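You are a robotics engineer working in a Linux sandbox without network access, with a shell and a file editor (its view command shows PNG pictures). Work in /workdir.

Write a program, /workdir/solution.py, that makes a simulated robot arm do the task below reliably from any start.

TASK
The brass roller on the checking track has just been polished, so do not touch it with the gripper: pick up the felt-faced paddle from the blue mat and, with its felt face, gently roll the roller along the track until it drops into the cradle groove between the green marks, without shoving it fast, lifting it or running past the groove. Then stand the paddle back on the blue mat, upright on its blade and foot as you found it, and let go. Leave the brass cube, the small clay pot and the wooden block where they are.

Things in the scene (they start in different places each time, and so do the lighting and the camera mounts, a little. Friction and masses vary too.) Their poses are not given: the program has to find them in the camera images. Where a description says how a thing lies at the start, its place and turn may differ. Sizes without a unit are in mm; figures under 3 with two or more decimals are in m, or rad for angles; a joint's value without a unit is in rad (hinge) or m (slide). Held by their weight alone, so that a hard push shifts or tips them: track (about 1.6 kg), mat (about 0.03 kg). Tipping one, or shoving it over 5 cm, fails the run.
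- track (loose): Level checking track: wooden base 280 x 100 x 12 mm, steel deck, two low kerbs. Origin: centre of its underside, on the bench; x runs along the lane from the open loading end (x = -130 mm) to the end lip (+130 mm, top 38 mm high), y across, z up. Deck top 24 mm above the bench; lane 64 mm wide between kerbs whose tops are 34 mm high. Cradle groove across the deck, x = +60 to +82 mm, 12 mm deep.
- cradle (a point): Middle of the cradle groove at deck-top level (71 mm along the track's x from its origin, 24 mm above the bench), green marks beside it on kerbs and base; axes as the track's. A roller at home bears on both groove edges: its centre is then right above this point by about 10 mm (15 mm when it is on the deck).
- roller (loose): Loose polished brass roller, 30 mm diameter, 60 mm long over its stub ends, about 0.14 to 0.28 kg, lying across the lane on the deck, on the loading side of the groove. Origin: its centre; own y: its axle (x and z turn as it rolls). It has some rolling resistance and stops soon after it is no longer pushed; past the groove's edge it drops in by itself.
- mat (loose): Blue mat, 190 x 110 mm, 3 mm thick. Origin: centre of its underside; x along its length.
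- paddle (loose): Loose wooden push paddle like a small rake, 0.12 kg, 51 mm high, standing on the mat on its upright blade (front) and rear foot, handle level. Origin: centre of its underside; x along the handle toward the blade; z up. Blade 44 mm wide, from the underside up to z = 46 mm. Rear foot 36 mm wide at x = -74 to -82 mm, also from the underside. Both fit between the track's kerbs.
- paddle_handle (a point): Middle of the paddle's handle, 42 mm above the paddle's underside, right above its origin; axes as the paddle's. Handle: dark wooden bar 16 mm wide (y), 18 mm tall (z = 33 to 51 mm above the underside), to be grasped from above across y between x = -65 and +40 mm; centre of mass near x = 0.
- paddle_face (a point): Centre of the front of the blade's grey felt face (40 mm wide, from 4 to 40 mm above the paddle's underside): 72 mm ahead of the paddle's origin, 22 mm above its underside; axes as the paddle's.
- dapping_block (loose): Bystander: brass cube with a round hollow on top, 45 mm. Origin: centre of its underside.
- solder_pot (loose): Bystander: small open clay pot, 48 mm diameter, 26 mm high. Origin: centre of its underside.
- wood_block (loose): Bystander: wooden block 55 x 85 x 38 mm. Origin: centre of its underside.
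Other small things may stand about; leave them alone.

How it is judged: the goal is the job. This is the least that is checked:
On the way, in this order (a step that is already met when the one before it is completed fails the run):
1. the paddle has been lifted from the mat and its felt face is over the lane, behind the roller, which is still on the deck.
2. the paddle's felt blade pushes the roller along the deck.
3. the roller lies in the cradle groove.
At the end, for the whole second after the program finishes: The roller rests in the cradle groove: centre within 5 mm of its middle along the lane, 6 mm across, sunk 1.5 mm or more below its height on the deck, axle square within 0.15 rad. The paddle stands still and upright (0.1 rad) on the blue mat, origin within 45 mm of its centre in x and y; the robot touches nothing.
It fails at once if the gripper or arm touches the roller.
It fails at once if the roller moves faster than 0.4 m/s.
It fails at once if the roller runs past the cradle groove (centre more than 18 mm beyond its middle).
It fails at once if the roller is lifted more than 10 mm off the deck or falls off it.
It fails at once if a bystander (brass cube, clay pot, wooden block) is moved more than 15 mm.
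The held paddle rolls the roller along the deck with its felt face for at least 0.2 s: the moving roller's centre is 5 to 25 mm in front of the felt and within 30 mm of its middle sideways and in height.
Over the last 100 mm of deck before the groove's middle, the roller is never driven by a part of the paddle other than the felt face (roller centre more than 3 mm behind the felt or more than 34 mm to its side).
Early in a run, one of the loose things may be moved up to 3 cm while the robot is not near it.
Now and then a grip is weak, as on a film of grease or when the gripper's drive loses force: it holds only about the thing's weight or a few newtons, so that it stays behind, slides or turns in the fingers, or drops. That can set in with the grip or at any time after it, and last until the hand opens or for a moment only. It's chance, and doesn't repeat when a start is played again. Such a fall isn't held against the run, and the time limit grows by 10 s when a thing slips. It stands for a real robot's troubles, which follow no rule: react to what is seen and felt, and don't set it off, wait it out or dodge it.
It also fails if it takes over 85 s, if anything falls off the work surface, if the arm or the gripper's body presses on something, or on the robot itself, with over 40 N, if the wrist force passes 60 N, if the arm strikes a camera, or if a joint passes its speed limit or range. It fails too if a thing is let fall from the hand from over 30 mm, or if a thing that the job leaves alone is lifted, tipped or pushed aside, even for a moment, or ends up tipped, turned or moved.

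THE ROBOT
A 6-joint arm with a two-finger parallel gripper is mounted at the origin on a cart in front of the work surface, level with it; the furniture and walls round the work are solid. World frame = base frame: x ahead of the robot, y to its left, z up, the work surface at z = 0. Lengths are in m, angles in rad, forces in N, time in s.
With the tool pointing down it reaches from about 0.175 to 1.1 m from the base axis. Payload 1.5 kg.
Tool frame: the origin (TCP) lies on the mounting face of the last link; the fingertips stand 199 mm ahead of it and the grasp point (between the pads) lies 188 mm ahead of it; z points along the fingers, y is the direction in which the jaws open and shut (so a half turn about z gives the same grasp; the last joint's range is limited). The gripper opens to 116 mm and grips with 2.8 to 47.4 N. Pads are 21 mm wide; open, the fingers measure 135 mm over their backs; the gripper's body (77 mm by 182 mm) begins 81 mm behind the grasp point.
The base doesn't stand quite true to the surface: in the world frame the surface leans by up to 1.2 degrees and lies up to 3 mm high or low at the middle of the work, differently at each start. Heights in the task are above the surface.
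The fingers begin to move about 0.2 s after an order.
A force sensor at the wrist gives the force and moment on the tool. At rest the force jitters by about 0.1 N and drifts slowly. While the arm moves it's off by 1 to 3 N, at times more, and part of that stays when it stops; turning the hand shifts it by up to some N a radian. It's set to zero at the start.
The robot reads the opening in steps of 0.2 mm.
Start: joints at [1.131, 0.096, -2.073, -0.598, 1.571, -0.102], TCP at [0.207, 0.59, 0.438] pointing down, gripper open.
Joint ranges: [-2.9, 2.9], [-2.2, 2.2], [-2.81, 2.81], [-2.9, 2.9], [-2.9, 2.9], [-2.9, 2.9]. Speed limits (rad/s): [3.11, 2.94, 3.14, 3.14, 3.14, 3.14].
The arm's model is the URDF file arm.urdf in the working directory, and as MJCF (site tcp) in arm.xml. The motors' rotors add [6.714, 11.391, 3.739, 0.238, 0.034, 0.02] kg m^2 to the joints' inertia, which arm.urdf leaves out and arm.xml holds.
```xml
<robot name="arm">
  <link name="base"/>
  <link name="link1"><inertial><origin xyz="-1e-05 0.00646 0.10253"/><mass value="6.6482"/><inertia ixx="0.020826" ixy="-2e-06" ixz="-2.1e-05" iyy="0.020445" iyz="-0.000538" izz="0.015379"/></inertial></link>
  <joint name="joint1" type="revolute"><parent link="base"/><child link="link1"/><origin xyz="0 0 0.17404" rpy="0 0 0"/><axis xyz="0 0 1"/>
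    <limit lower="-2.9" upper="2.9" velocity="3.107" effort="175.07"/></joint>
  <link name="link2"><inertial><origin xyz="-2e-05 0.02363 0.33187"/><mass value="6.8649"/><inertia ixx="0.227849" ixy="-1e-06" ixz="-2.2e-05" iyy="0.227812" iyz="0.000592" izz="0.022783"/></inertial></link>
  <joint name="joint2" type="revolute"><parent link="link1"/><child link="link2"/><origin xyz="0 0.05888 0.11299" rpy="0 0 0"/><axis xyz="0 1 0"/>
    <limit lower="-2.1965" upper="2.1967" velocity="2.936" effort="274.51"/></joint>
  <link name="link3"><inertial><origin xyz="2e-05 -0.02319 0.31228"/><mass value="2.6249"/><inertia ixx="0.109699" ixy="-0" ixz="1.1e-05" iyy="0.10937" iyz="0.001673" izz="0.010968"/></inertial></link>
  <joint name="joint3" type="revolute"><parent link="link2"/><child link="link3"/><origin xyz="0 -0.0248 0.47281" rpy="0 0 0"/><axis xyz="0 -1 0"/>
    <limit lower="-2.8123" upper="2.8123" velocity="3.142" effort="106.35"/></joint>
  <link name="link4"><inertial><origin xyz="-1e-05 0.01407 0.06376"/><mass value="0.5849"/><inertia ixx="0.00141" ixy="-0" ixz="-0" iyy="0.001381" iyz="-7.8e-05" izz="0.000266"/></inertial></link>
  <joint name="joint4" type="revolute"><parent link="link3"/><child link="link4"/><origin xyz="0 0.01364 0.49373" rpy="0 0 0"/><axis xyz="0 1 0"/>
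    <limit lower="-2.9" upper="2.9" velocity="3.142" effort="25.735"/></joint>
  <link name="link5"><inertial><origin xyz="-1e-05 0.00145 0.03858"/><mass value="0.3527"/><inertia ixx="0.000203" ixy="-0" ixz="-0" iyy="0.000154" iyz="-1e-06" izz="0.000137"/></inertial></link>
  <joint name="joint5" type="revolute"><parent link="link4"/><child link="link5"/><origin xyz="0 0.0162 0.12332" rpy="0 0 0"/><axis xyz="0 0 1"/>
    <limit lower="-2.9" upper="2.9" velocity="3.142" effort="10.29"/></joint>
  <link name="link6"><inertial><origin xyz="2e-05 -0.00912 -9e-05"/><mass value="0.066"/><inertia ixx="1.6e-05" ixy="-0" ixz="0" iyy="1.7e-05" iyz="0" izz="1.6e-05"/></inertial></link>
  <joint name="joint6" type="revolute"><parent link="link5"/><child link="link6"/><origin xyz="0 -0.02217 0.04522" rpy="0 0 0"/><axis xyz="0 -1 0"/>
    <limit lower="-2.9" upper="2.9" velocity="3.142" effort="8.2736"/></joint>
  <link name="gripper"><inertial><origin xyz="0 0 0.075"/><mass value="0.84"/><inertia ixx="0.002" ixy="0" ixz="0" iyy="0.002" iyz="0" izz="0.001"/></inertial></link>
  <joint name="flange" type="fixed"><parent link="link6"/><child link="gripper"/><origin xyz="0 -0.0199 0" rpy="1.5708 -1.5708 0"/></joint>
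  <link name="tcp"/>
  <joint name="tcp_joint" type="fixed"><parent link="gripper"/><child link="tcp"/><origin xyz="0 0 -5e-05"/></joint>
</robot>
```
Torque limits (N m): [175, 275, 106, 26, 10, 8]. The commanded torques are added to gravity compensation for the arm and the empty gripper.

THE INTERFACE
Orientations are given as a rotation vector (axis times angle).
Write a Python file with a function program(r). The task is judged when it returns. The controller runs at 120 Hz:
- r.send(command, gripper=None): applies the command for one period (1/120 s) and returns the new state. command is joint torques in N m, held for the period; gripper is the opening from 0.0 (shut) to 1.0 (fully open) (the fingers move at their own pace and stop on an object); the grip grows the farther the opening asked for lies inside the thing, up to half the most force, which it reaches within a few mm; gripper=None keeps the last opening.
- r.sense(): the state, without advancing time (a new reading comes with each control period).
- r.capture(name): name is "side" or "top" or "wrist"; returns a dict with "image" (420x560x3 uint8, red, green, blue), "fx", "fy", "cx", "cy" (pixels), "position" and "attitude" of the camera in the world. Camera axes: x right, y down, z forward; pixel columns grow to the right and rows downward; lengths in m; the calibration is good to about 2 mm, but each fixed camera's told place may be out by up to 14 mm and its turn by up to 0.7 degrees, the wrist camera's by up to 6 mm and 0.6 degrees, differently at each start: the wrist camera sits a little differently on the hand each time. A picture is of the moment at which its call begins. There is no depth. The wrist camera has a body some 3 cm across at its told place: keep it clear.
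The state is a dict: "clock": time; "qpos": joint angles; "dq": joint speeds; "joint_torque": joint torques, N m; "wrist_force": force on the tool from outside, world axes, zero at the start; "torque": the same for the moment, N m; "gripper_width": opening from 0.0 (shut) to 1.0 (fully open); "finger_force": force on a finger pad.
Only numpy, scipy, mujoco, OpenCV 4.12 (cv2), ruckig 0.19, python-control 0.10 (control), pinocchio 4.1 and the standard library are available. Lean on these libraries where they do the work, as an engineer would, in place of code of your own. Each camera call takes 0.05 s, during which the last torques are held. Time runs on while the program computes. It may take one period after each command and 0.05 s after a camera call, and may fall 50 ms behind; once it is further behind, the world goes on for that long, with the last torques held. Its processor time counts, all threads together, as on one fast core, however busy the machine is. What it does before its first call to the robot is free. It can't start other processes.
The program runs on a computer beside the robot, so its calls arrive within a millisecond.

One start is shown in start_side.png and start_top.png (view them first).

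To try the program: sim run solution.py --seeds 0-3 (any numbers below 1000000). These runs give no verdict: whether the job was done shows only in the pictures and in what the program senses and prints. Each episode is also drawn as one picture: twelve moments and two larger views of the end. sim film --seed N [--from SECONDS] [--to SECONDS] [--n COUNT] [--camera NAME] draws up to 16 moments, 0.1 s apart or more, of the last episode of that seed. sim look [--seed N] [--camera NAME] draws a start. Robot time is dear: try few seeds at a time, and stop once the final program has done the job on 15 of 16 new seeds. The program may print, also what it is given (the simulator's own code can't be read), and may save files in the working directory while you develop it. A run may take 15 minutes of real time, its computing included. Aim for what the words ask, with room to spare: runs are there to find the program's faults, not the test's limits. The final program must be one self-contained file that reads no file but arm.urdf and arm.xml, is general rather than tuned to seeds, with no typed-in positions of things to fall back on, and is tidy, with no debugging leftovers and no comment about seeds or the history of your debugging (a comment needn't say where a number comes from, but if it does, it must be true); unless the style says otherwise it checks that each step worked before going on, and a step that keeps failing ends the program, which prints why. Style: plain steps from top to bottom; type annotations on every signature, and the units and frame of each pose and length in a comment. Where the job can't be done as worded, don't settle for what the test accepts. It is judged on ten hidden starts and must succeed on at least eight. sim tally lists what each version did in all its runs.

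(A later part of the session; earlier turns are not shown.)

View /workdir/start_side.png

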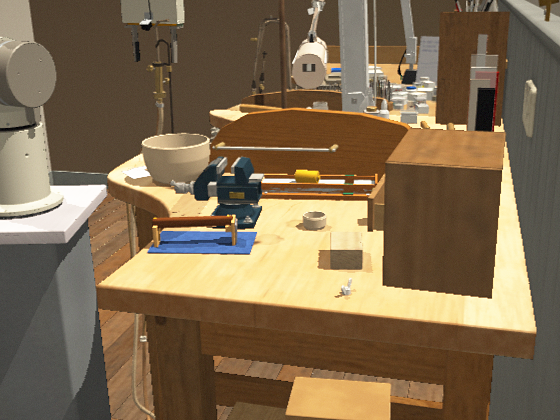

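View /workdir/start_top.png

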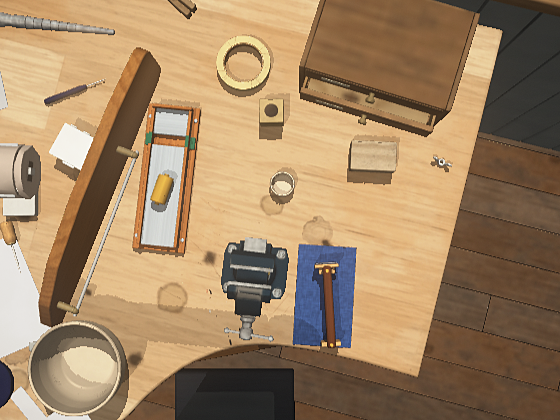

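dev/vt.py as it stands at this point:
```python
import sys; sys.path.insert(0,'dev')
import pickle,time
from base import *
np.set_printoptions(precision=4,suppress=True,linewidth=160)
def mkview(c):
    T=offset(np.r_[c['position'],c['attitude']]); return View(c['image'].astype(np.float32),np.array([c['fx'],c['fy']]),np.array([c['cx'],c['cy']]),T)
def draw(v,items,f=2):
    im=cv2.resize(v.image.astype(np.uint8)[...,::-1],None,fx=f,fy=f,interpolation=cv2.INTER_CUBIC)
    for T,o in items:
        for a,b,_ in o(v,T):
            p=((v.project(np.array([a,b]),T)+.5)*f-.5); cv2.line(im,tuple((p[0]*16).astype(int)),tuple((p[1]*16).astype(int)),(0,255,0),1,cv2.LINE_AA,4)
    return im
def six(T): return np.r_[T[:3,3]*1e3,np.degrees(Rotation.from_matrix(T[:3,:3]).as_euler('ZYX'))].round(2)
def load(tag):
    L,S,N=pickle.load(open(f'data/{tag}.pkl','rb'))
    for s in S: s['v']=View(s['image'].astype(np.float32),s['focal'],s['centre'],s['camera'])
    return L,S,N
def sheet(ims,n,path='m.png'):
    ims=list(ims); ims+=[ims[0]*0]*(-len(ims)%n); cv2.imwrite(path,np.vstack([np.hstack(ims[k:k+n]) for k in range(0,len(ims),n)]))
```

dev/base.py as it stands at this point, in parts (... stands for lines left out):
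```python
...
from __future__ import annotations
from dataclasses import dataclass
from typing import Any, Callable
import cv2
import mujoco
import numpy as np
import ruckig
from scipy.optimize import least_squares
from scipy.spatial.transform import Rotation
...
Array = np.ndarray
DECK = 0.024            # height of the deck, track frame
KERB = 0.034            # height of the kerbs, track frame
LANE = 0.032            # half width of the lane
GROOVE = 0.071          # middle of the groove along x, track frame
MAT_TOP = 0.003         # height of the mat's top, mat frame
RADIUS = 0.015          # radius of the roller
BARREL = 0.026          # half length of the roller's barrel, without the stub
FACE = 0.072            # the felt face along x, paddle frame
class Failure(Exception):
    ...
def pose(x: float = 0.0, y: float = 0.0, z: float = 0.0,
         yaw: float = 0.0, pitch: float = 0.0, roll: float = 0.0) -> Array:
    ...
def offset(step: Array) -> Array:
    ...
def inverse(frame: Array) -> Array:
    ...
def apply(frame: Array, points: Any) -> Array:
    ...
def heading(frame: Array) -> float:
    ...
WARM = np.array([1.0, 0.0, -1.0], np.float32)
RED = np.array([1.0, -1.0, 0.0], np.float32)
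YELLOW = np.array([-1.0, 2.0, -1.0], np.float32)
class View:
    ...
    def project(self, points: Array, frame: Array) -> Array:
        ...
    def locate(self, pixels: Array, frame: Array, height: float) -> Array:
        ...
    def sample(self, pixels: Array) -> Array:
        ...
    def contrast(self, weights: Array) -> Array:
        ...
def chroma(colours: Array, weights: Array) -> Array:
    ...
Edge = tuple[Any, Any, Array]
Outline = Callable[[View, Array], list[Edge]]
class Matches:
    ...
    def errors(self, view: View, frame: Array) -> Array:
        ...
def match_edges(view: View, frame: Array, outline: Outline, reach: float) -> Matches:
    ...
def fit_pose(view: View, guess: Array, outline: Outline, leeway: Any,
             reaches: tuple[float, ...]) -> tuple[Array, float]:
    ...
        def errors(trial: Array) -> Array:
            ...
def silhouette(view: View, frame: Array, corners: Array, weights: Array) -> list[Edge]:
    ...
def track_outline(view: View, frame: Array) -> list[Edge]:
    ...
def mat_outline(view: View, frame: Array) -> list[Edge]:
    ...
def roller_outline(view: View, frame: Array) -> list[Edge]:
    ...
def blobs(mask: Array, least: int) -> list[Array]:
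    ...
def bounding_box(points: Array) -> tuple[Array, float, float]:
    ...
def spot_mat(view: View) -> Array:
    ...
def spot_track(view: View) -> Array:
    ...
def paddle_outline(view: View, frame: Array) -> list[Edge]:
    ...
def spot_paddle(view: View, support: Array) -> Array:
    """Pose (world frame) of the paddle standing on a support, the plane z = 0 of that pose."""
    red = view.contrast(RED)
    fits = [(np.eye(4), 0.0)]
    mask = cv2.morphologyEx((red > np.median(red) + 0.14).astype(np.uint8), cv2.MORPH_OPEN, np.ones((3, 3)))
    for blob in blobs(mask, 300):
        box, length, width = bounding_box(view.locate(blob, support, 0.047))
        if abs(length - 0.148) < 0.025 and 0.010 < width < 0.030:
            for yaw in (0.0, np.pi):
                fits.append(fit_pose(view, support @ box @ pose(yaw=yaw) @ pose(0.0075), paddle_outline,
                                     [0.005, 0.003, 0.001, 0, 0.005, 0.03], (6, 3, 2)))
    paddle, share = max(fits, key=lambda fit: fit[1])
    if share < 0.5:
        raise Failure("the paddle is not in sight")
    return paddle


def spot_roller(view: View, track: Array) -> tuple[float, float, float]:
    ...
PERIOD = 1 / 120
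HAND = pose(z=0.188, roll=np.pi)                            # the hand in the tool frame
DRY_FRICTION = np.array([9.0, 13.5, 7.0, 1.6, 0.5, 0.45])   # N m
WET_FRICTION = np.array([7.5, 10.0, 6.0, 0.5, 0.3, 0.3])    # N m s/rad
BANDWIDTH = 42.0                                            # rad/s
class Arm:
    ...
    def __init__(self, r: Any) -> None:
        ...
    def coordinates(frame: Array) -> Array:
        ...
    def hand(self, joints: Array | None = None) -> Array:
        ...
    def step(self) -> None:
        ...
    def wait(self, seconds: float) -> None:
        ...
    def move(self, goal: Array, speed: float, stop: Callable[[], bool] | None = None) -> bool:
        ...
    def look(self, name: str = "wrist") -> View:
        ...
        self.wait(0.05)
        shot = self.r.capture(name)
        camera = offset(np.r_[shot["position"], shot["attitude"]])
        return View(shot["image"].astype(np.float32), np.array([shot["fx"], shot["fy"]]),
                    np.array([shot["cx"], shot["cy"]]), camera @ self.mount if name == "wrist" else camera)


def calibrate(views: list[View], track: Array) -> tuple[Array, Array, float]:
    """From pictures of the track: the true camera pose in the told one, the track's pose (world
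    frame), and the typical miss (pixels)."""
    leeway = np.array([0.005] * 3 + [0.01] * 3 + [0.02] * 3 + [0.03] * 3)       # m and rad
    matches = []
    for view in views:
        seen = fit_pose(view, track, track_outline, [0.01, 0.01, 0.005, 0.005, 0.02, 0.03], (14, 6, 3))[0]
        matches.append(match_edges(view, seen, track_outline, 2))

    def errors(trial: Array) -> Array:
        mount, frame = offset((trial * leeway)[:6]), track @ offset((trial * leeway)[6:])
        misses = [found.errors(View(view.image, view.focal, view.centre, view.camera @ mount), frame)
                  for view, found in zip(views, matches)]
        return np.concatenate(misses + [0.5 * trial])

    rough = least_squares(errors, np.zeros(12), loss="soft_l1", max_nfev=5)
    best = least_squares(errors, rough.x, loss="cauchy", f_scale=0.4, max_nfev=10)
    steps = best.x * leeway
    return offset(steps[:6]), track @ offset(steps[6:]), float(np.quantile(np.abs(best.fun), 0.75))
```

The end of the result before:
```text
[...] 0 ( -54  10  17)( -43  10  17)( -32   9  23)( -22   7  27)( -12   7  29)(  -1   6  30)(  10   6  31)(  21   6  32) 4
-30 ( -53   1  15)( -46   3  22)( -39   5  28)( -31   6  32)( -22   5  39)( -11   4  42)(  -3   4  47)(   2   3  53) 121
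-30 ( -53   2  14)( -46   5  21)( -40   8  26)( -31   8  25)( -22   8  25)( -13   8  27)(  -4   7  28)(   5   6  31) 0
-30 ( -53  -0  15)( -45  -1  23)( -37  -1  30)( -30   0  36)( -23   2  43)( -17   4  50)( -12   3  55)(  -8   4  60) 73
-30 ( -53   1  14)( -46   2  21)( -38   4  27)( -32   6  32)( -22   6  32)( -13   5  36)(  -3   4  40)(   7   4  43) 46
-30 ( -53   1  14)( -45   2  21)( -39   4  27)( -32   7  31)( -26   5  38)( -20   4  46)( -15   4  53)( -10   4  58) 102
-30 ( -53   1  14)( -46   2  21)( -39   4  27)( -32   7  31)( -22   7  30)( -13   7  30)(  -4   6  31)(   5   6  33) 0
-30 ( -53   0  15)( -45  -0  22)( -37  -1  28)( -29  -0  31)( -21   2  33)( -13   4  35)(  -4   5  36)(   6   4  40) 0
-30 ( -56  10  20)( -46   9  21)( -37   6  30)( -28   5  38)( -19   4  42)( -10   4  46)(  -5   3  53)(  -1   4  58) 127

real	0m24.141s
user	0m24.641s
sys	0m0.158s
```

```bash
cd /workdir; cat > dev/prelim.py <<'E'
def prelim(r):
    arm=Arm(r); top=arm.look('top'); track=spot_track(top); mat=spot_mat(top)
    h=arm.hand(); arm.move(pose(h[0,3],h[1,3],.42,heading(h)),.5)
    x,y,_=apply(track,[-.02,-.02,0]); arm.move(pose(x-.08,y,.42,heading(track)+.6),.6)
    views=[]
    for yaw,p in ((.6,-.2),(0,.2),(-.6,-.1)):
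        arm.move(track@pose(z=DECK,pitch=p)@pose(yaw=yaw)@pose(-.02,-.02,.2),.5); views.append(arm.look())
        if len(views)==1: track=spot_track(views[0])
    arm.mount,track,miss=calibrate(views,track); print(arm.state['clock'],'mount',six(arm.mount),'track',six(track),miss)
    x,y,_=mat[:3,3]; arm.move(pose(x-.02,y-.02,.2,heading(mat)),.5); v=arm.look()
    mat,s=fit_pose(v,spot_mat(v),mat_outline,[.01,.01,.005,.01,.01,.03],(6,3,2)); P=spot_paddle(v,mat@pose(z=MAT_TOP)); print('mat',six(mat),s,six(P))
    arm.opening=.4
    arm.move(P@pose(z=.085),.3); v=arm.look(); P,s=fit_pose(v,P,paddle_outline,[.003,.003,.001,0,.003,.02],(6,3,2)); print(six(P),s)
    arm.move(P@pose(z=.040),.15); arm.opening=0.05; arm.wait(.8); print(arm.state['gripper_width']*116,arm.state['finger_force'],arm.state['wrist_force'])
    v=arm.look(); P,s=fit_pose(v,P,paddle_outline,[.003,.003,.001,0,.003,.02],(6,3,2)); G=inverse(arm.hand())@P; print('grip',six(G),s)
    arm.move(pose(z=.14)@arm.hand(),.3)
    v=arm.look(); P2,s=fit_pose(v,arm.hand()@G,paddle_outline,[.005,.003,.005,0,.1,.02],(6,3,2)); print('grip',six(inverse(arm.hand())@P2),s)
    F=inverse(G@pose(FACE))
    arm.move(track@pose(0,0,.14)@F,.4); v=arm.look()
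    T2,s=fit_pose(v,track,track_outline,[.01,.01,.002,.002,.002,.03],(8,3,2));print('track',six(T2),s)
    return arm,track,F,v
def u(a): a=np.radians(a); return np.array([np.cos(a),np.sin(a)])
class Ex:
    def __init__(s,r): s.arm,s.track,s.F,s.v=prelim(r); s.rec=[]; NOTE.update(track=s.track,F=s.F,rec=s.rec); s.p=None; s.s=s.st(s.v)
    def st(s,v=None):
        x,y,t=spot_roller(v or s.arm.look(),s.track); t=np.degrees(t); return np.array([x*1e3,y*1e3,t-180 if t>150 else t])
    def go(s,p,v=25,look=True):
        p=np.r_[p,0][:5]; n=len(LOG); s.arm.move(s.track@pose(p[0]/1e3,p[1]/1e3,DECK+p[2]/1e3,np.radians(p[3]),np.radians(p[4]))@s.F,v/1e3); s.p=p
        f=np.mean([l[13:16] for l in LOG[(n+len(LOG))//2:]],axis=0)@s.track[:3,:3]
        if look: s.s=s.st()
        s.rec.append((s.arm.state['clock'],p,v,s.s,f)); print('%.1f'%s.arm.state['clock'],p.round(1),s.s.round(1),f.round(2))
E
cat > dev/b2.py <<'E'
def program(r):
    try:
        e=Ex(r); x,y,th=e.s; c=np.array([x,y])-35*u(th)
        e.go([*c,60,th],300); e.go([*c,12,th],100)
        for i in range(4): e.go(e.p+[*(3*u(th)),0,0,0])
        e.go(e.p-[*(8*u(th)),0,0,0])
        for i in range(22):
            x,y,th=e.s; psi=min(th+4,20); c=np.array([x,y])-26*u(th)-9*u(th+90)-20*u(psi+90)
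            if i==0: e.go([*(c-8*u(th)),12.5,psi],60); e.go([*(c-1*u(th)),12.5,psi])
            e.go([*(c+3*u(th-30)),12.5,psi])
            if th>62 or x>35: break
    finally: dump('e2')
E
cat dev/base.py dev/hook.py dev/prelim.py dev/b2.py > dev/e2.py; sim run dev/e2.py --seeds 3
```

```text
seed 3: stopped at 11.05 s: the program stopped with an error, or used up its computing time (11.05 s)
  peaks (forces smoothed over 0.04 s; joint_speed as a share of its limit): {'wrist_N': 2.62, 'joint_speed': 0.64}
  printed:
    Traceback (most recent call last):
      File "/workdir/dev/e2.py", line 483, in program
        e=Ex(r); x,y,th=e.s; c=np.array([x,y])-35*u(th)
      File "/workdir/dev/e2.py", line 473, in __init__
        def __init__(s,r): s.arm,s.track,s.F,s.v=prelim(r); s.rec=[]; NOTE.update(track=s.track,F=s.F,rec=s.rec); s.p=None; s.s=s.st(s.v)
                                                                                                                                ~~~~^^^^^
      File "/workdir/dev/e2.py", line 475, in st
        x,y,t=spot_roller(v or s.arm.look(),s.track); t=np.degrees(t); return np.array([x*1e3,y*1e3,t-180 if t>150 else t])
              ~~~~~~~~~~~^^^^^^^^^^^^^^^^^^^^^^^^^^^
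      File "/workdir/dev/e2.py", line 317, in spot_roller
        raise Failure("the roller is not in sight")
    program.Failure: the roller is not in sight
    5.2667 mount [-0.65 -0.24  1.32 -0.1   0.25 -0.01] track [539.61  64.91  -2.22  -9.4   -0.67   2.37] 0.305143758613074
    mat [ 490.52 -262.72   -5.34    0.98   -1.08    0.49] 0.9166666666666666 [ 485.07 -259.54   -6.13    9.03    2.52    0.35]
    [ 485.63 -259.08    6.21    8.39    2.49    0.32] 0.8090909090909091
    15.897259093259779 23.68930846452713 [-0.0421 -0.0469  0.9922]
    grip [  0.14   0.79 -41.2   -0.28  -0.08   0.02] 0.7272727272727273
    grip [  1.04   0.56 -42.99  -0.07  -1.39   0.02] 0.7
    track [539.95  64.9   -1.7   -9.3   -0.68   2.32] 0.6758241758241759
seed 3 drawn, picture: /workdir/pics/film_4_3.png
1 run
```

```bash
cd /workdir; cat > dev/t4.py <<'E'
from vt import *
import matplotlib.pyplot as plt
L,S,N=load(sys.argv[1])
sheet([s['image'][...,::-1] for s in S[1:]][:12],3)
f,ax=plt.subplots(4,1,figsize=(16,11))
for a,(Y,n) in zip(ax,[(L[:,1:7],'e'),(L[:,13:16],'F'),(L[:,27:30]-L[:,21:24],'ep'),(L[:,19:21]*[116,1],'grip')]): a.plot(L[:,0],Y); a.set_title(n); a.grid(); a.legend(range(6))
plt.tight_layout();plt.savefig('p.png')
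E
python dev/t4.py e2
```

View /workdir/m.png

View /workdir/p.png

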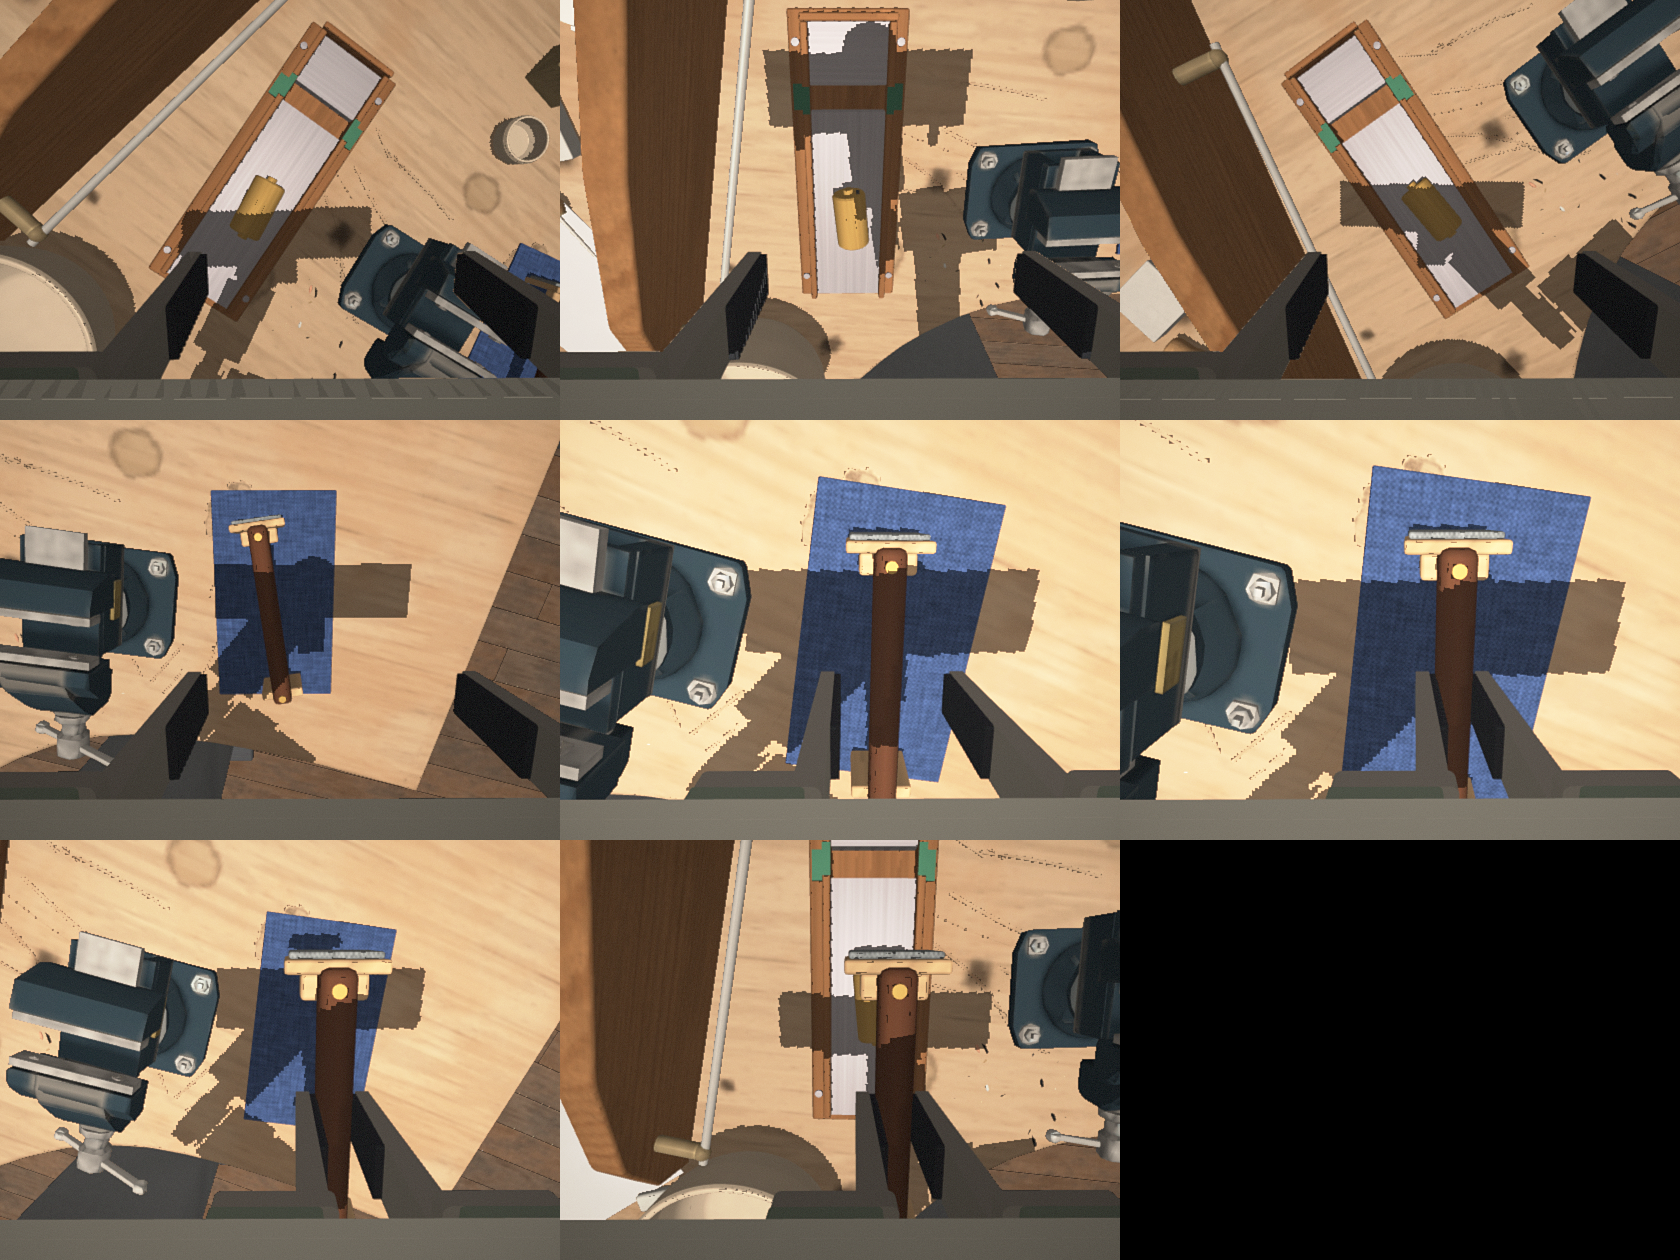

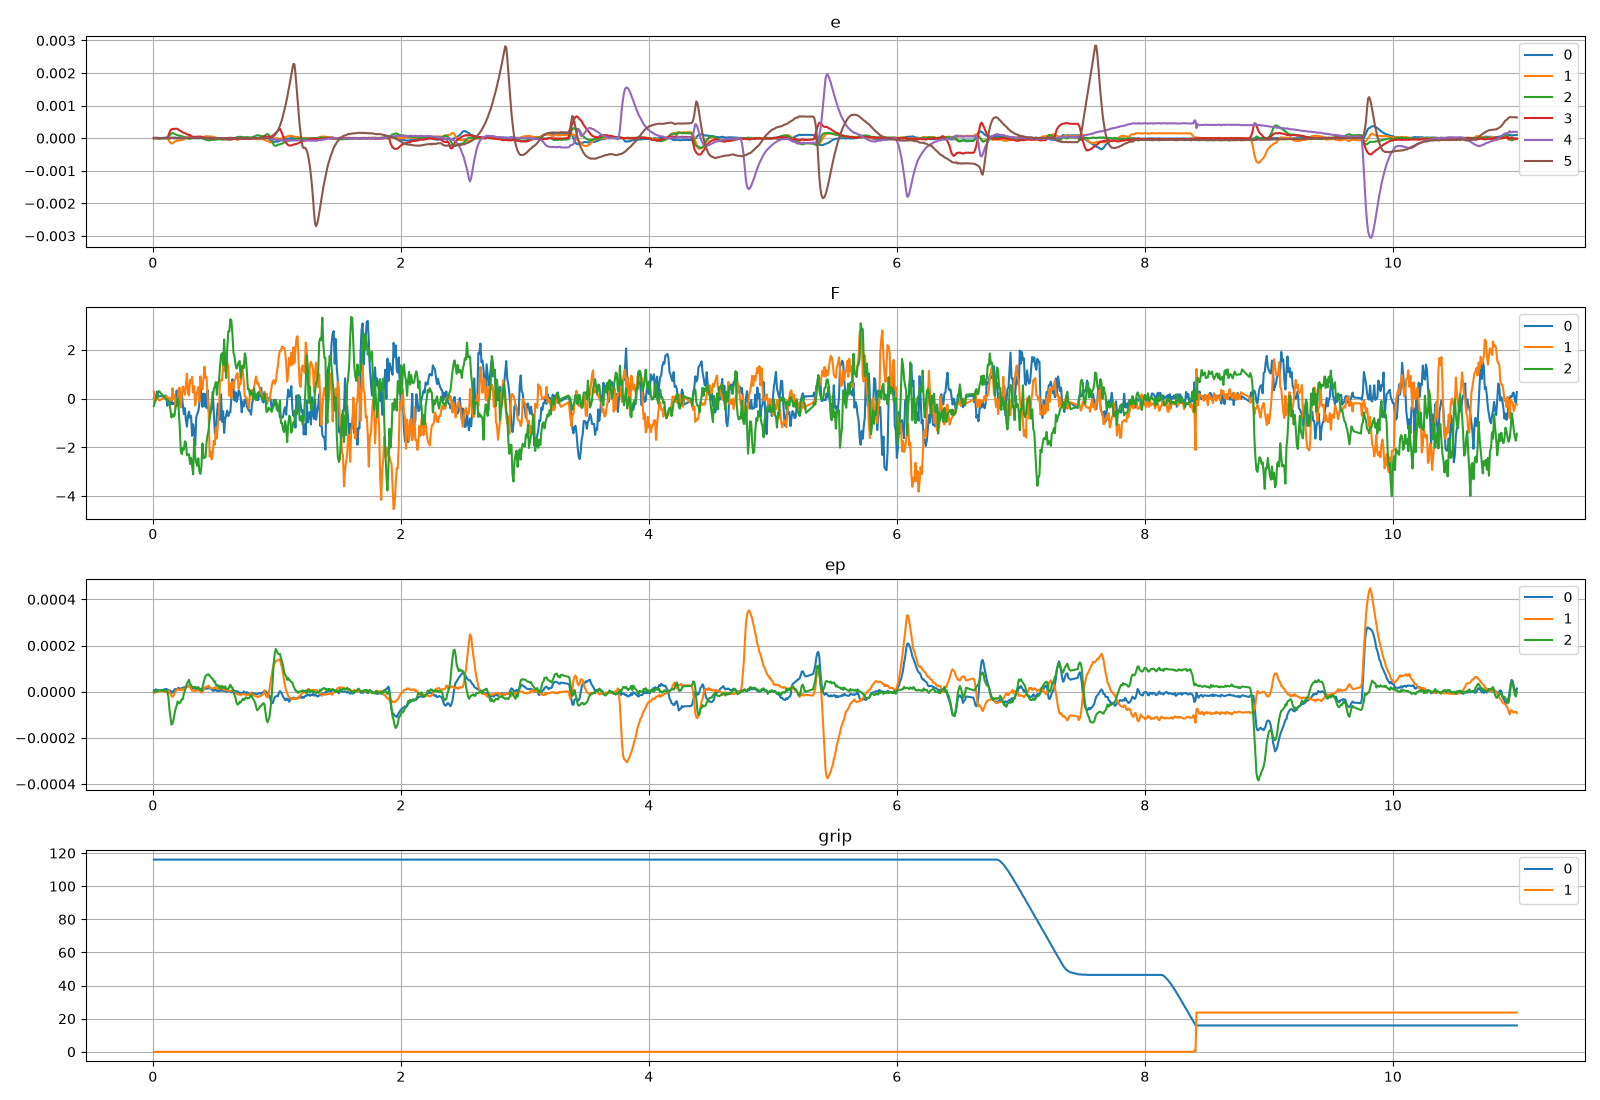

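```bash
cd /workdir; cat > dev/t5.py <<'E'
from vt import *
import matplotlib.pyplot as plt, copy
L,S,N=load('e2')
M0=offset(np.r_[-.65e-3,-.24e-3,1.32e-3,np.radians([-.01,.25,-.1])])
V=[s['v'] for s in S[1:]]
for v in V[3:]: v.camera=v.camera@inverse(M0)
tr=N.get('track',spot_track(V[0])); mat=spot_mat(V[3])
obs=[]
for k,o,T in [(0,track_outline,tr),(1,track_outline,tr),(2,track_outline,tr),(3,mat_outline,mat),(4,mat_outline,mat),(5,mat_outline,mat),(6,mat_outline,mat)]:
    F=fit_pose(V[k],T,o,[.01,.01,.005,.005,.02,.03],(14,6,3))[0]; obs.append((V[k],match_edges(V[k],F,o,2),o is mat_outline))
def run(obs,extra):
  sc=np.array([.005]*3+[.01]*3+[.005,.02,.02]+[.02,.02,.03]*2+[.01*extra,.03*extra])
  def fr(t):
    t=t*sc; B=pose(.5,-.1,t[6],0,t[7],t[8])@pose(-.5,.1); return offset(t[:6]),B,B@tr@pose(t[9],t[10],0,t[11]),B@mat@pose(t[12],t[13],0,t[14]),t[15],t[16]
  def res(t):
    m,B,T,M,df,k1=fr(t); o=[]
    for v,f,im in obs:
        p=View(v.image,v.focal*(1+df),v.centre,v.camera@m).project(f.points,M if im else T); d=(p-v.centre); p=v.centre+d*(1+k1*((d/v.focal)**2).sum(1))[:,None]
        o.append(((p-f.pixels)*f.normals).sum(1))
    return o
  g=lambda t:np.concatenate(res(t)+[.5*t]); t=least_squares(g,np.zeros(17),loss='soft_l1').x; b=least_squares(g,t,loss='cauchy',f_scale=.4)
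  m,B,T,M,df,k1=fr(b.x); print(six(m),six(T),six(M),df,k1,b.cost); return res(b.x)
run(obs[:4],0);run(obs[:4],1);run(obs,0);r=run(obs,1)
f,ax=plt.subplots(2,4,figsize=(20,9))
for a,(v,m,_),e in zip(ax.flat,obs,r): a.imshow(v.image.astype(np.uint8)); a.quiver(*m.pixels.T,*(m.normals*e.clip(-2,2)[:,None]).T,angles='xy',scale_units='xy',scale=.04,color='lime',width=.003)
plt.tight_layout();plt.savefig('p.png')
E
python dev/t5.py
```

View /workdir/p.png

```text
[ 10.81 -12.61  -2.89   9.34  -2.33  -2.38] [539.67  66.57   1.17 -19.1    1.18   3.09] [ 492.31 -261.47   -1.89   -8.79    1.3     0.89] 0.0 0.0 29.947248417948586
[ 10.81 -12.62  -3.1    9.32  -2.32  -2.38] [539.67  66.57   1.16 -19.08   1.17   3.09] [ 492.31 -261.47   -1.91   -8.77    1.29    0.89] 0.0005875714822471604 0.0005304188058466602 29.946519884589218
[-0.75  0.09  2.36  0.21  0.24  0.07] [539.79  65.26  -2.62  -9.7   -1.38   3.36] [ 490.56 -262.83   -6.03    0.65   -0.89    0.84] 0.0 0.0 39.474105331807216
[-0.66 -0.35  3.62  0.22  0.23 -0.01] [539.71  65.29  -2.38  -9.72  -1.22   3.43] [ 490.51 -262.86   -6.24    0.63   -0.75    0.94] -0.00447788876265604 0.004146725978151871 38.85700764570368
```

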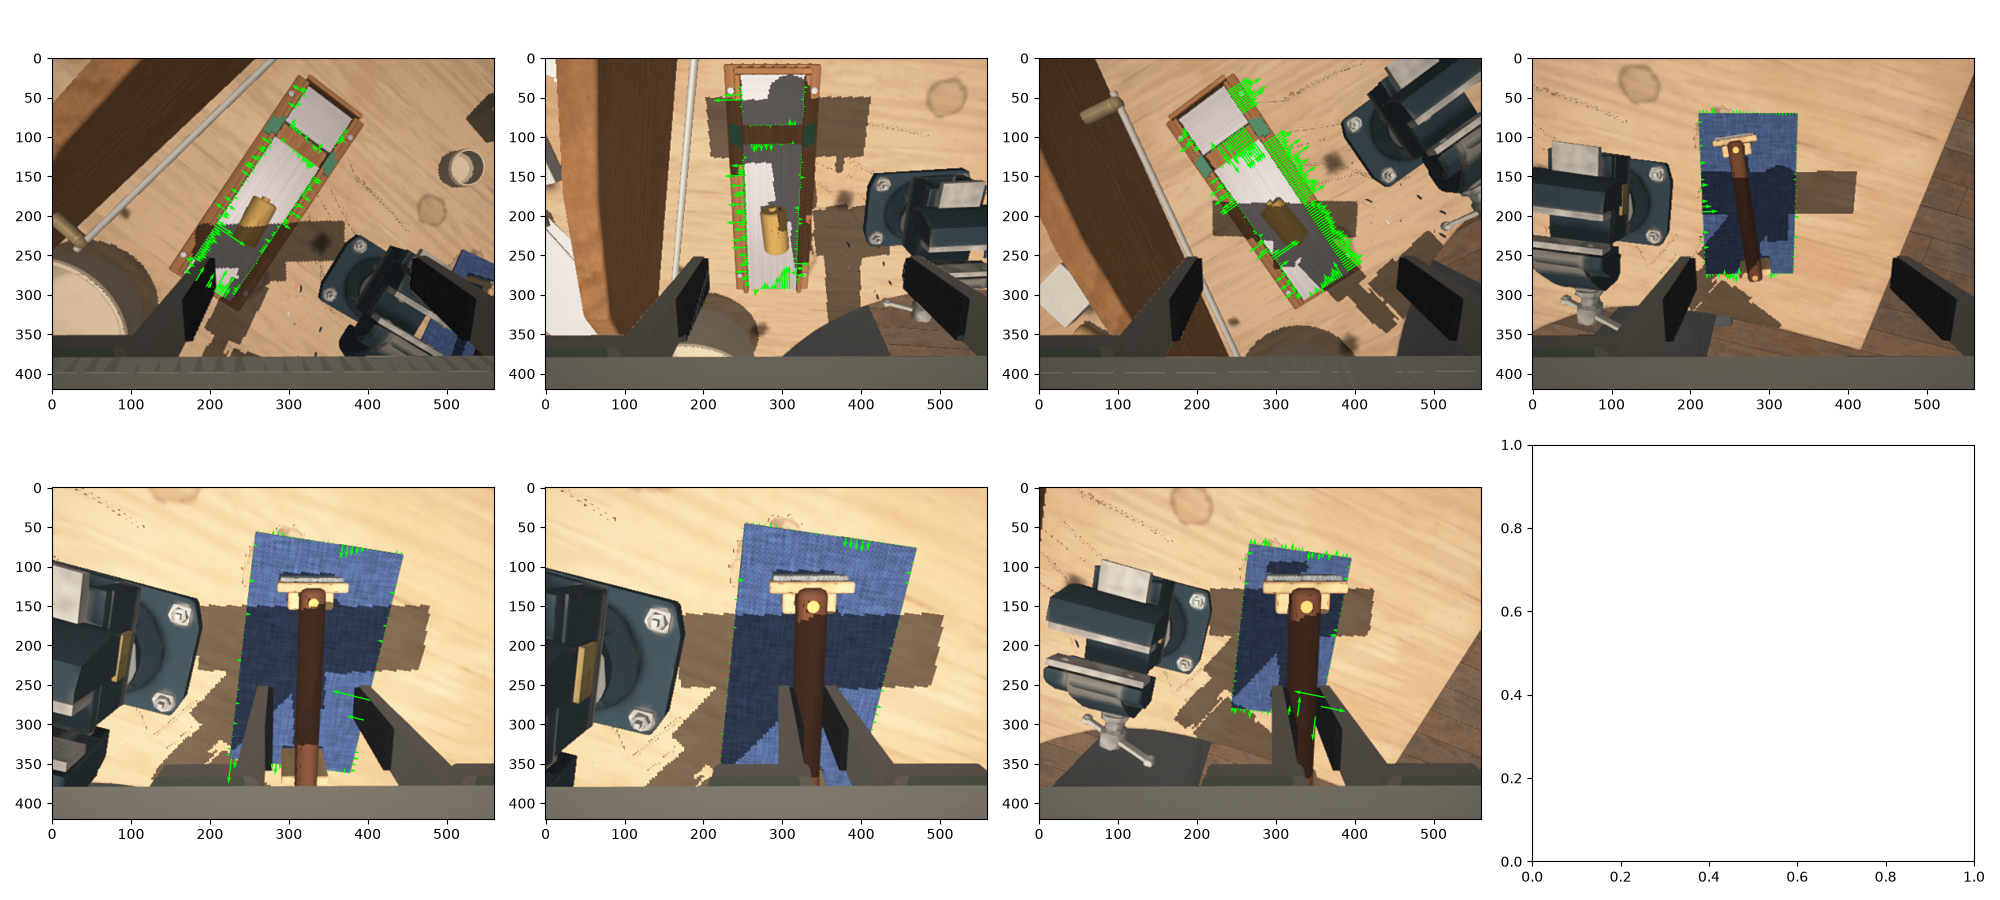

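```bash
cd /workdir; sed -i "s/tr=N.get('track',spot_track(V\[0\]))/tr=spot_track(V[0])/; s/^run(obs\[:4\],0);run(obs\[:4\],1);/run(obs[:4],0);run(obs[1:2]+obs[3:],0);/" dev/t5.py; python dev/t5.py
cat > dev/t6.py <<'E'
from vt import *
import matplotlib.pyplot as plt
L,S,N=load('e2'); V=[s['v'] for s in S[1:]]
M=fit_pose(V[5],spot_mat(V[3]),mat_outline,[.01,.01,.005,.01,.01,.03],(8,4,2))[0]; print(six(M))
P=spot_paddle(V[3],M@pose(z=.003)); P=inverse(M)@P; P=M@pose(P[0,3],P[1,3],.003,heading(P))
for k in (3,4,5):
    Q,s=fit_pose(V[k],P,paddle_outline,[.01,.01,0,0,0,.03],(8,4,2)); m=match_edges(V[k],Q,paddle_outline,2); e=m.errors(V[k],Q); p=m.points
    print(six(inverse(M)@Q),six(inverse(S[k+1]['hand'])@Q),s)
    for n,q in [('L',(p[:,1]>.005)&(p[:,0]<.05)),('R',(p[:,1]<-.005)&(p[:,0]<.05)),('pinF',abs(p[:,0]-.058)<.005),('pinB',p[:,0]<-.0745),('blade',p[:,0]>.069)]:
        if q.any(): print('   ',n,q.sum(),np.median(e[q]).round(2),e[q].std().round(2))
cv2.imwrite('m.png',draw(V[5],[(Q,paddle_outline)],5)[450:1500,1200:2300])
E
python dev/t6.py
```

View /workdir/m.png

```text
[-1.25 -1.74  1.07 -0.46  0.39 -0.24] [539.49  64.15  -2.29  -9.02  -0.47   0.57] [ 490.59 -262.82   -5.54    1.37   -0.56    0.47] 0.0 0.0 21.036535024354095
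[-1.    0.81 -0.75  0.2   0.25  0.12] [540.28  64.25  -0.32  -9.68  -0.95   0.51] [ 490.91 -262.52   -3.16    0.66   -1.02    0.33] 0.0 0.0 9.928703179619248
[-0.97  0.49  1.31  0.1   0.28  0.12] [539.68  64.18  -2.25  -9.58  -0.9    0.53] [ 490.73 -262.74   -5.22    0.76   -0.99    0.36] 0.0 0.0 26.037430098474925
[-0.92  0.24  2.02  0.1   0.27  0.07] [539.64  64.2   -2.12  -9.58  -0.81   0.57] [ 490.69 -262.75   -5.33    0.76   -0.9     0.42] -0.0026914113462891552 0.0034185857814887292 25.76070079026707
[ 491.08 -262.89   -5.54    0.93   -1.02    0.13]
[-3.41  3.3   3.    7.87  0.    0.  ] [  17.54   34.79 -202.61    8.03   -1.04   -0.02] 0.95
    L 30 -0.03 0.13
    R 30 -0.06 0.48
    pinF 12 -0.2 0.51
    pinB 12 0.21 0.61
    blade 16 -0.13 0.31
[-2.61  2.79  3.    7.83  0.    0.  ] [  2.95  -0.96 -81.4   -0.24  -3.53  -0.33] 0.5545454545454546
    L 30 1.21 0.31
    R 30 0.23 0.29
    pinF 12 -0.27 0.71
    pinB 1 2.88 0.0
    blade 26 -0.04 0.64
[-7.71  2.69  3.    7.81  0.    0.  ] [ -2.08  -0.84 -49.     0.37  -3.53  -0.33] 0.39
    L 11 1.37 1.27
    R 23 0.08 0.55
    pinF 1 3.88 0.0
    blade 20 0.18 1.04
```

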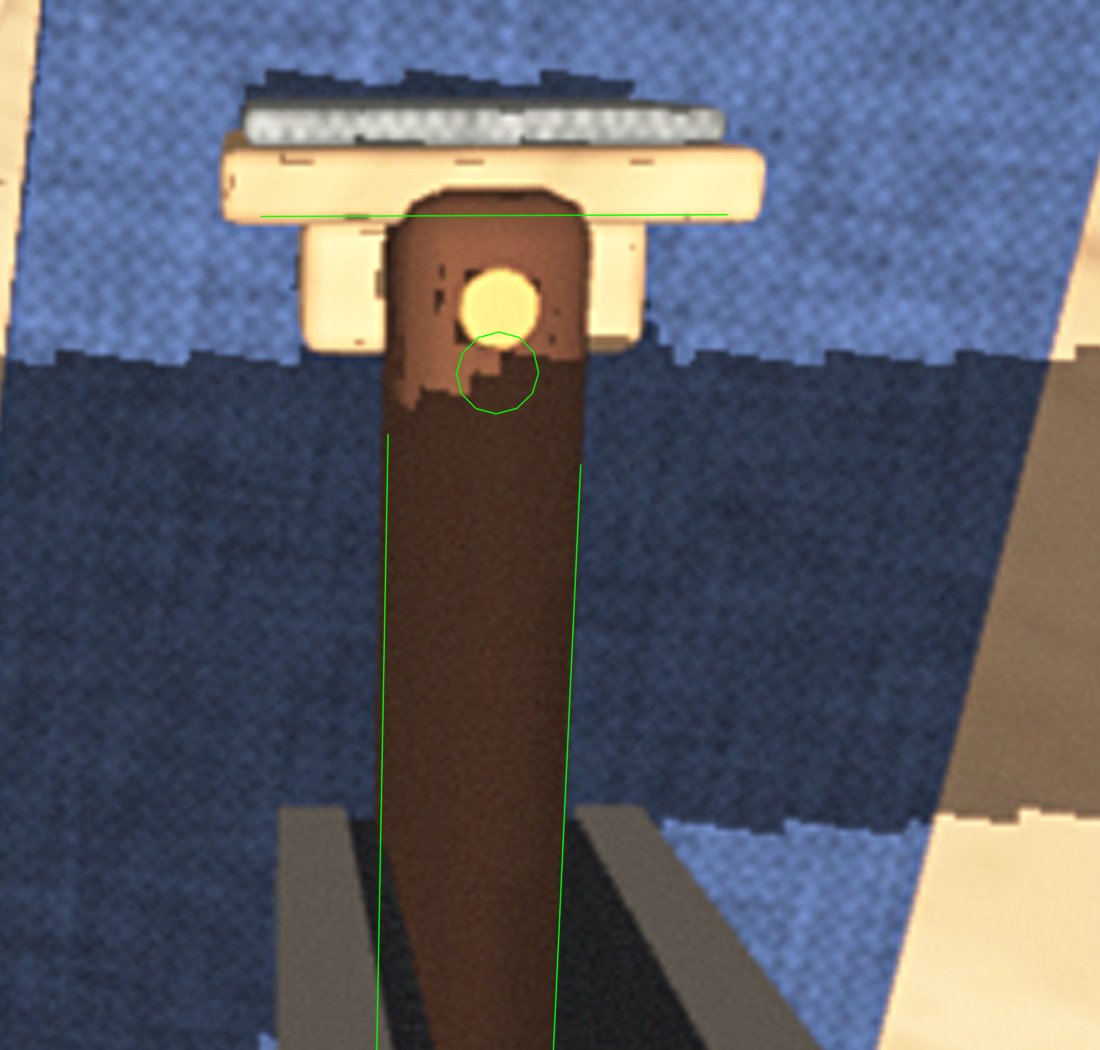

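```bash
cd /workdir; python - <<'E'
s=open('dev/base.py').read()
i=s.index('def calibrate(')
s=s[:i]+'''def calibrate(track_view: View, mat_views: list[View]) -> tuple[Array, Array, Array, float]:
    """Fit the wrist camera's mount and the lie of the bench to pictures of the track and the mat.

    Returns the true camera pose in the told one, the poses of the track and the mat (world frame),
    and the typical miss (pixels) in the worst picture.
    """
    track, mat = spot_track(track_view), spot_mat(mat_views[-1])
    sightings = [(track_view, track, track_outline)] + [(view, mat, mat_outline) for view in mat_views]
    matches = []
    for view, frame, outline in sightings:
        seen = fit_pose(view, frame, outline, [0.01, 0.01, 0.005, 0.01, 0.02, 0.03], (20, 8, 3))[0]
        matches.append(match_edges(view, seen, outline, 2))
    middle = pose(*(track[:3, 3] + mat[:3, 3]) / 2)
    leeway = np.array([0.005] * 3 + [0.01] * 3 + [0.005, 0.02, 0.02] + [0.01, 0.01, 0.03] * 2)  # m, rad

    def unpack(trial: Array) -> tuple[Array, Array, Array]:
        steps = trial * leeway
        bench = middle @ offset([0, 0, *steps[6:9], 0]) @ inverse(middle)
        return (offset(steps[:6]), bench @ track @ offset([*steps[9:11], 0, 0, 0, steps[11]]),
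                bench @ mat @ offset([*steps[12:14], 0, 0, 0, steps[14]]))

    def misses(trial: Array) -> list[Array]:
        mount, *frames = unpack(trial)
        return [found.errors(View(view.image, view.focal, view.centre, view.camera @ mount),
                             frames[min(index, 1)])
                for index, ((view, _, _), found) in enumerate(zip(sightings, matches))]

    best = np.zeros(len(leeway))
    for loss in ("soft_l1", "cauchy"):
        res = least_squares(lambda trial: np.concatenate(misses(trial) + [0.3 * trial]), best,
                             loss=loss, f_scale=0.5, max_nfev=12); best=res.x
    print('sd',np.sqrt(np.diag(np.linalg.inv(res.jac.T@res.jac)))*leeway*1e3,res.nfev)
    return *unpack(best), max(float(np.median(np.abs(miss))) for miss in misses(best))
'''
s=s.replace("[0.005, 0.003, 0.001, 0, 0.005, 0.03], (6, 3, 2)","[0.005, 0.003, 0, 0, 0, 0.03], (6, 3, 2)")
open('dev/base.py','w').write(s)
s=open('dev/prelim.py').read()
i=s.index('    x,y,_=apply(track');j=s.index('def u(')
s=s[:i]+'''    x,y,_=apply(track,[-.02,-.02,0]); arm.move(pose(x-.08,y,.42,heading(track)+.3),.6)
    arm.move(track@pose(-.01,-.02,.22),.5); tv=arm.look(); views=[]
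    for yaw,p,ro,d in ((.7,-.2,-.1,.22),(-.7,.25,.15,.21),(0,0,0,.16)):
        arm.move(mat@pose(pitch=p,roll=ro)@pose(yaw=yaw)@pose(-.02,-.02,d),.5); views.append(arm.look())
    arm.mount,track,mat,miss=calibrate(tv,views); arm.opening=.4
    for v in (tv,views[-1]): v.camera=v.camera@arm.mount
    P=spot_paddle(views[-1],mat@pose(z=MAT_TOP)); print(arm.state['clock'],'mount',six(arm.mount),'track',six(track),'mat',six(mat),miss,six(P))
    arm.move(P@pose(z=.085),.3); v=arm.look(); P,s=fit_pose(v,P,paddle_outline,[.003,.003,0,0,0,.02],(6,3,2)); print(six(P),s)
    arm.move(P@pose(z=.041),.15); arm.opening=0.05; arm.wait(.7)
    v=arm.look(); P,s=fit_pose(v,P,paddle_outline,[.003,.003,0,0,0,.02],(4,2)); G=inverse(arm.hand())@P; print('grip',six(G),s)
    arm.move(pose(z=.14)@arm.hand(),.3)
    F=inverse(G@pose(FACE)); x,y,t=spot_roller(tv,track)
    arm.move(track@pose(x-.045,0,.14)@F,.4); v=arm.look()
    track,s=fit_pose(v,track,track_outline,[.01,.01,0,0,0,.03],(8,3,2));print('track',six(track),s)
    return arm,track,F,v
'''+s[j:]
open('dev/prelim.py','w').write(s)
E
cat dev/base.py dev/hook.py dev/prelim.py dev/b2.py > dev/e2.py; sim run dev/e2.py --seeds 3
```

```text
seed 3: ran (25.57 s, 0.13 s of it while the program computed)
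  peaks (forces smoothed over 0.04 s; joint_speed as a share of its limit): {'wrist_N': 3.14, 'joint_speed': 0.76}
  printed:
    sd [ 1.8266  1.343   3.6774  5.7008  7.5645 24.0228  3.8266  2.086   6.0895  0.7585  1.2939 24.9276  0.5074  1.1323 24.9197] 7
    7.075 mount [-1.85  1.98  0.26 -0.57  0.59  0.21] track [538.73  63.58  -0.84  -8.84  -1.1    0.55] mat [ 490.01 -263.31   -3.99    1.48   -1.18    0.35] 0.1581435041308539 [ 486.79 -259.96   -1.03    9.38   -1.22    0.18]
    [ 487.39 -260.26   -1.02    9.38   -1.22    0.18] 0.7706422018348623
    grip [  0.03  -0.51 -41.02   0.35  -0.     0.01] 0.66
    track [539.22  65.22  -0.82  -8.96  -1.1    0.56] 0.7547169811320755
    12.1 [-69.6  -6.   60.    5.9   0. ] [-35.   -2.5   5.9] [ 0.26 -0.05 -2.46]
    12.9 [-69.6  -6.   12.    5.9   0. ] [-35.   -2.3   5.9] [ 0.14 -0.2  -1.41]
    13.2 [-66.6  -5.7  12.    5.9   0. ] [-35.   -2.4   5.9] [ 0.15 -0.22 -1.19]
    13.5 [-63.6  -5.4  12.    5.9   0. ] [-32.5  -2.1   5.5] [ 0.01 -0.31 -1.11]
    13.9 [-60.6  -5.1  12.    5.9   0. ] [-29.4  -1.8   5.4] [-0.29 -0.46 -1.11]
    14.2 [-57.7  -4.8  12.    5.9   0. ] [-26.6  -1.4   5.4] [-0.63 -0.1  -1.13]
    14.7 [-65.6  -5.6  12.    5.9   0. ] [-30.5  -1.7   5.3] [-0.07 -0.22 -1.34]
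    15.6 [-60.3 -33.6  12.5   9.3   0. ] [-30.7  -1.8   5.3] [-0.07 -0.19 -1.16]
    16.0 [-53.3 -32.9  12.5   9.3   0. ] [-26.8  -1.5   5.5] [ 0.12 -0.3  -1.49]
    16.4 [-49.6 -34.1  12.5   9.3   0. ] [-27.   -1.6   5.3] [ 0.35 -0.3  -0.94]
    16.7 [-46.1 -34.   12.5   9.3   0. ] [-25.1  -0.2   9.8] [-0.23 -0.19 -1.09]
    17.3 [-41.6 -34.   12.5  13.8   0. ] [-23.2   0.8  14.3] [-0.04  0.03 -1.23]
    17.9 [-37.  -34.2  12.5  18.3   0. ] [-21.2   1.6  18.6] [ 0.12 -0.2  -1.13]
    18.3 [-33.2 -34.6  12.5  20.    0. ] [-19.3   2.8  23.3] [ 0.11 -0.64 -1.22]
    18.6 [-29.8 -34.9  12.5  20.    0. ] [-17.3   3.8  27.6] [ 0.17 -0.17 -1.15]
    19.0 [-26.4 -35.2  12.5  20.    0. ] [-15.5   4.9  31.9] [-0.01 -0.28 -1.25]
    19.3 [-22.9 -35.2  12.5  20.    0. ] [-13.5   5.8  36.1] [-0.04 -0.42 -1.32]
    19.7 [-19.4 -35.3  12.5  20.    0. ] [-10.7   5.7  37.9] [ 0.17 -0.49 -1.37]
    20.0 [-15.9 -35.7  12.5  20.    0. ] [-7.8  5.5 39.5] [-0.19 -0.5  -1.22]
    20.4 [-12.3 -36.3  12.5  20.    0. ] [-4.8  5.3 40.9] [-0.23 -0.51 -1.47]
    20.7 [ -8.7 -36.8  12.5  20.    0. ] [-1.6  5.2 41.3] [-0.03 -0.59 -1.35]
    21.1 [ -5.5 -36.9  12.5  20.    0. ] [ 1.4  5.2 41.8] [ 0.03 -0.48 -1.22]
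    21.4 [ -2.2 -37.   12.5  20.    0. ] [ 4.5  5.1 42.2] [-0.18 -0.5  -1.49]
    21.8 [  1.1 -37.2  12.5  20.    0. ] [ 7.8  5.  42.5] [-0.27 -0.64 -1.25]
    22.1 [  4.5 -37.3  12.5  20.    0. ] [11.4  5.1 42.5] [-0.23 -0.54 -1.45]
    22.4 [  8.1 -37.3  12.5  20.    0. ] [15.4  4.9 41.9] [-0.52 -0.38 -1.25]
    22.8 [ 11.8 -37.3  12.5  20.    0. ] [18.9  4.8 42. ] [-0.03 -0.64 -1.05]
    23.2 [ 15.4 -37.4  12.5  20.    0. ] [22.5  4.9 42. ] [ 0.06 -0.58 -1.47]
    23.5 [ 18.9 -37.3  12.5  20.    0. ] [26.1  4.9 41.5] [ 0.22 -0.71 -1.39]
    23.9 [ 22.4 -37.3  12.5  20.    0. ] [29.4  4.8 41.7] [-0.13 -0.52 -1.39]
    24.2 [ 25.8 -37.4  12.5  20.    0. ] [33.   5.  40.7] [ 0.   -0.36 -1.46]
seed 3 drawn, picture: /workdir/pics/film_5_3.png
1 run
```

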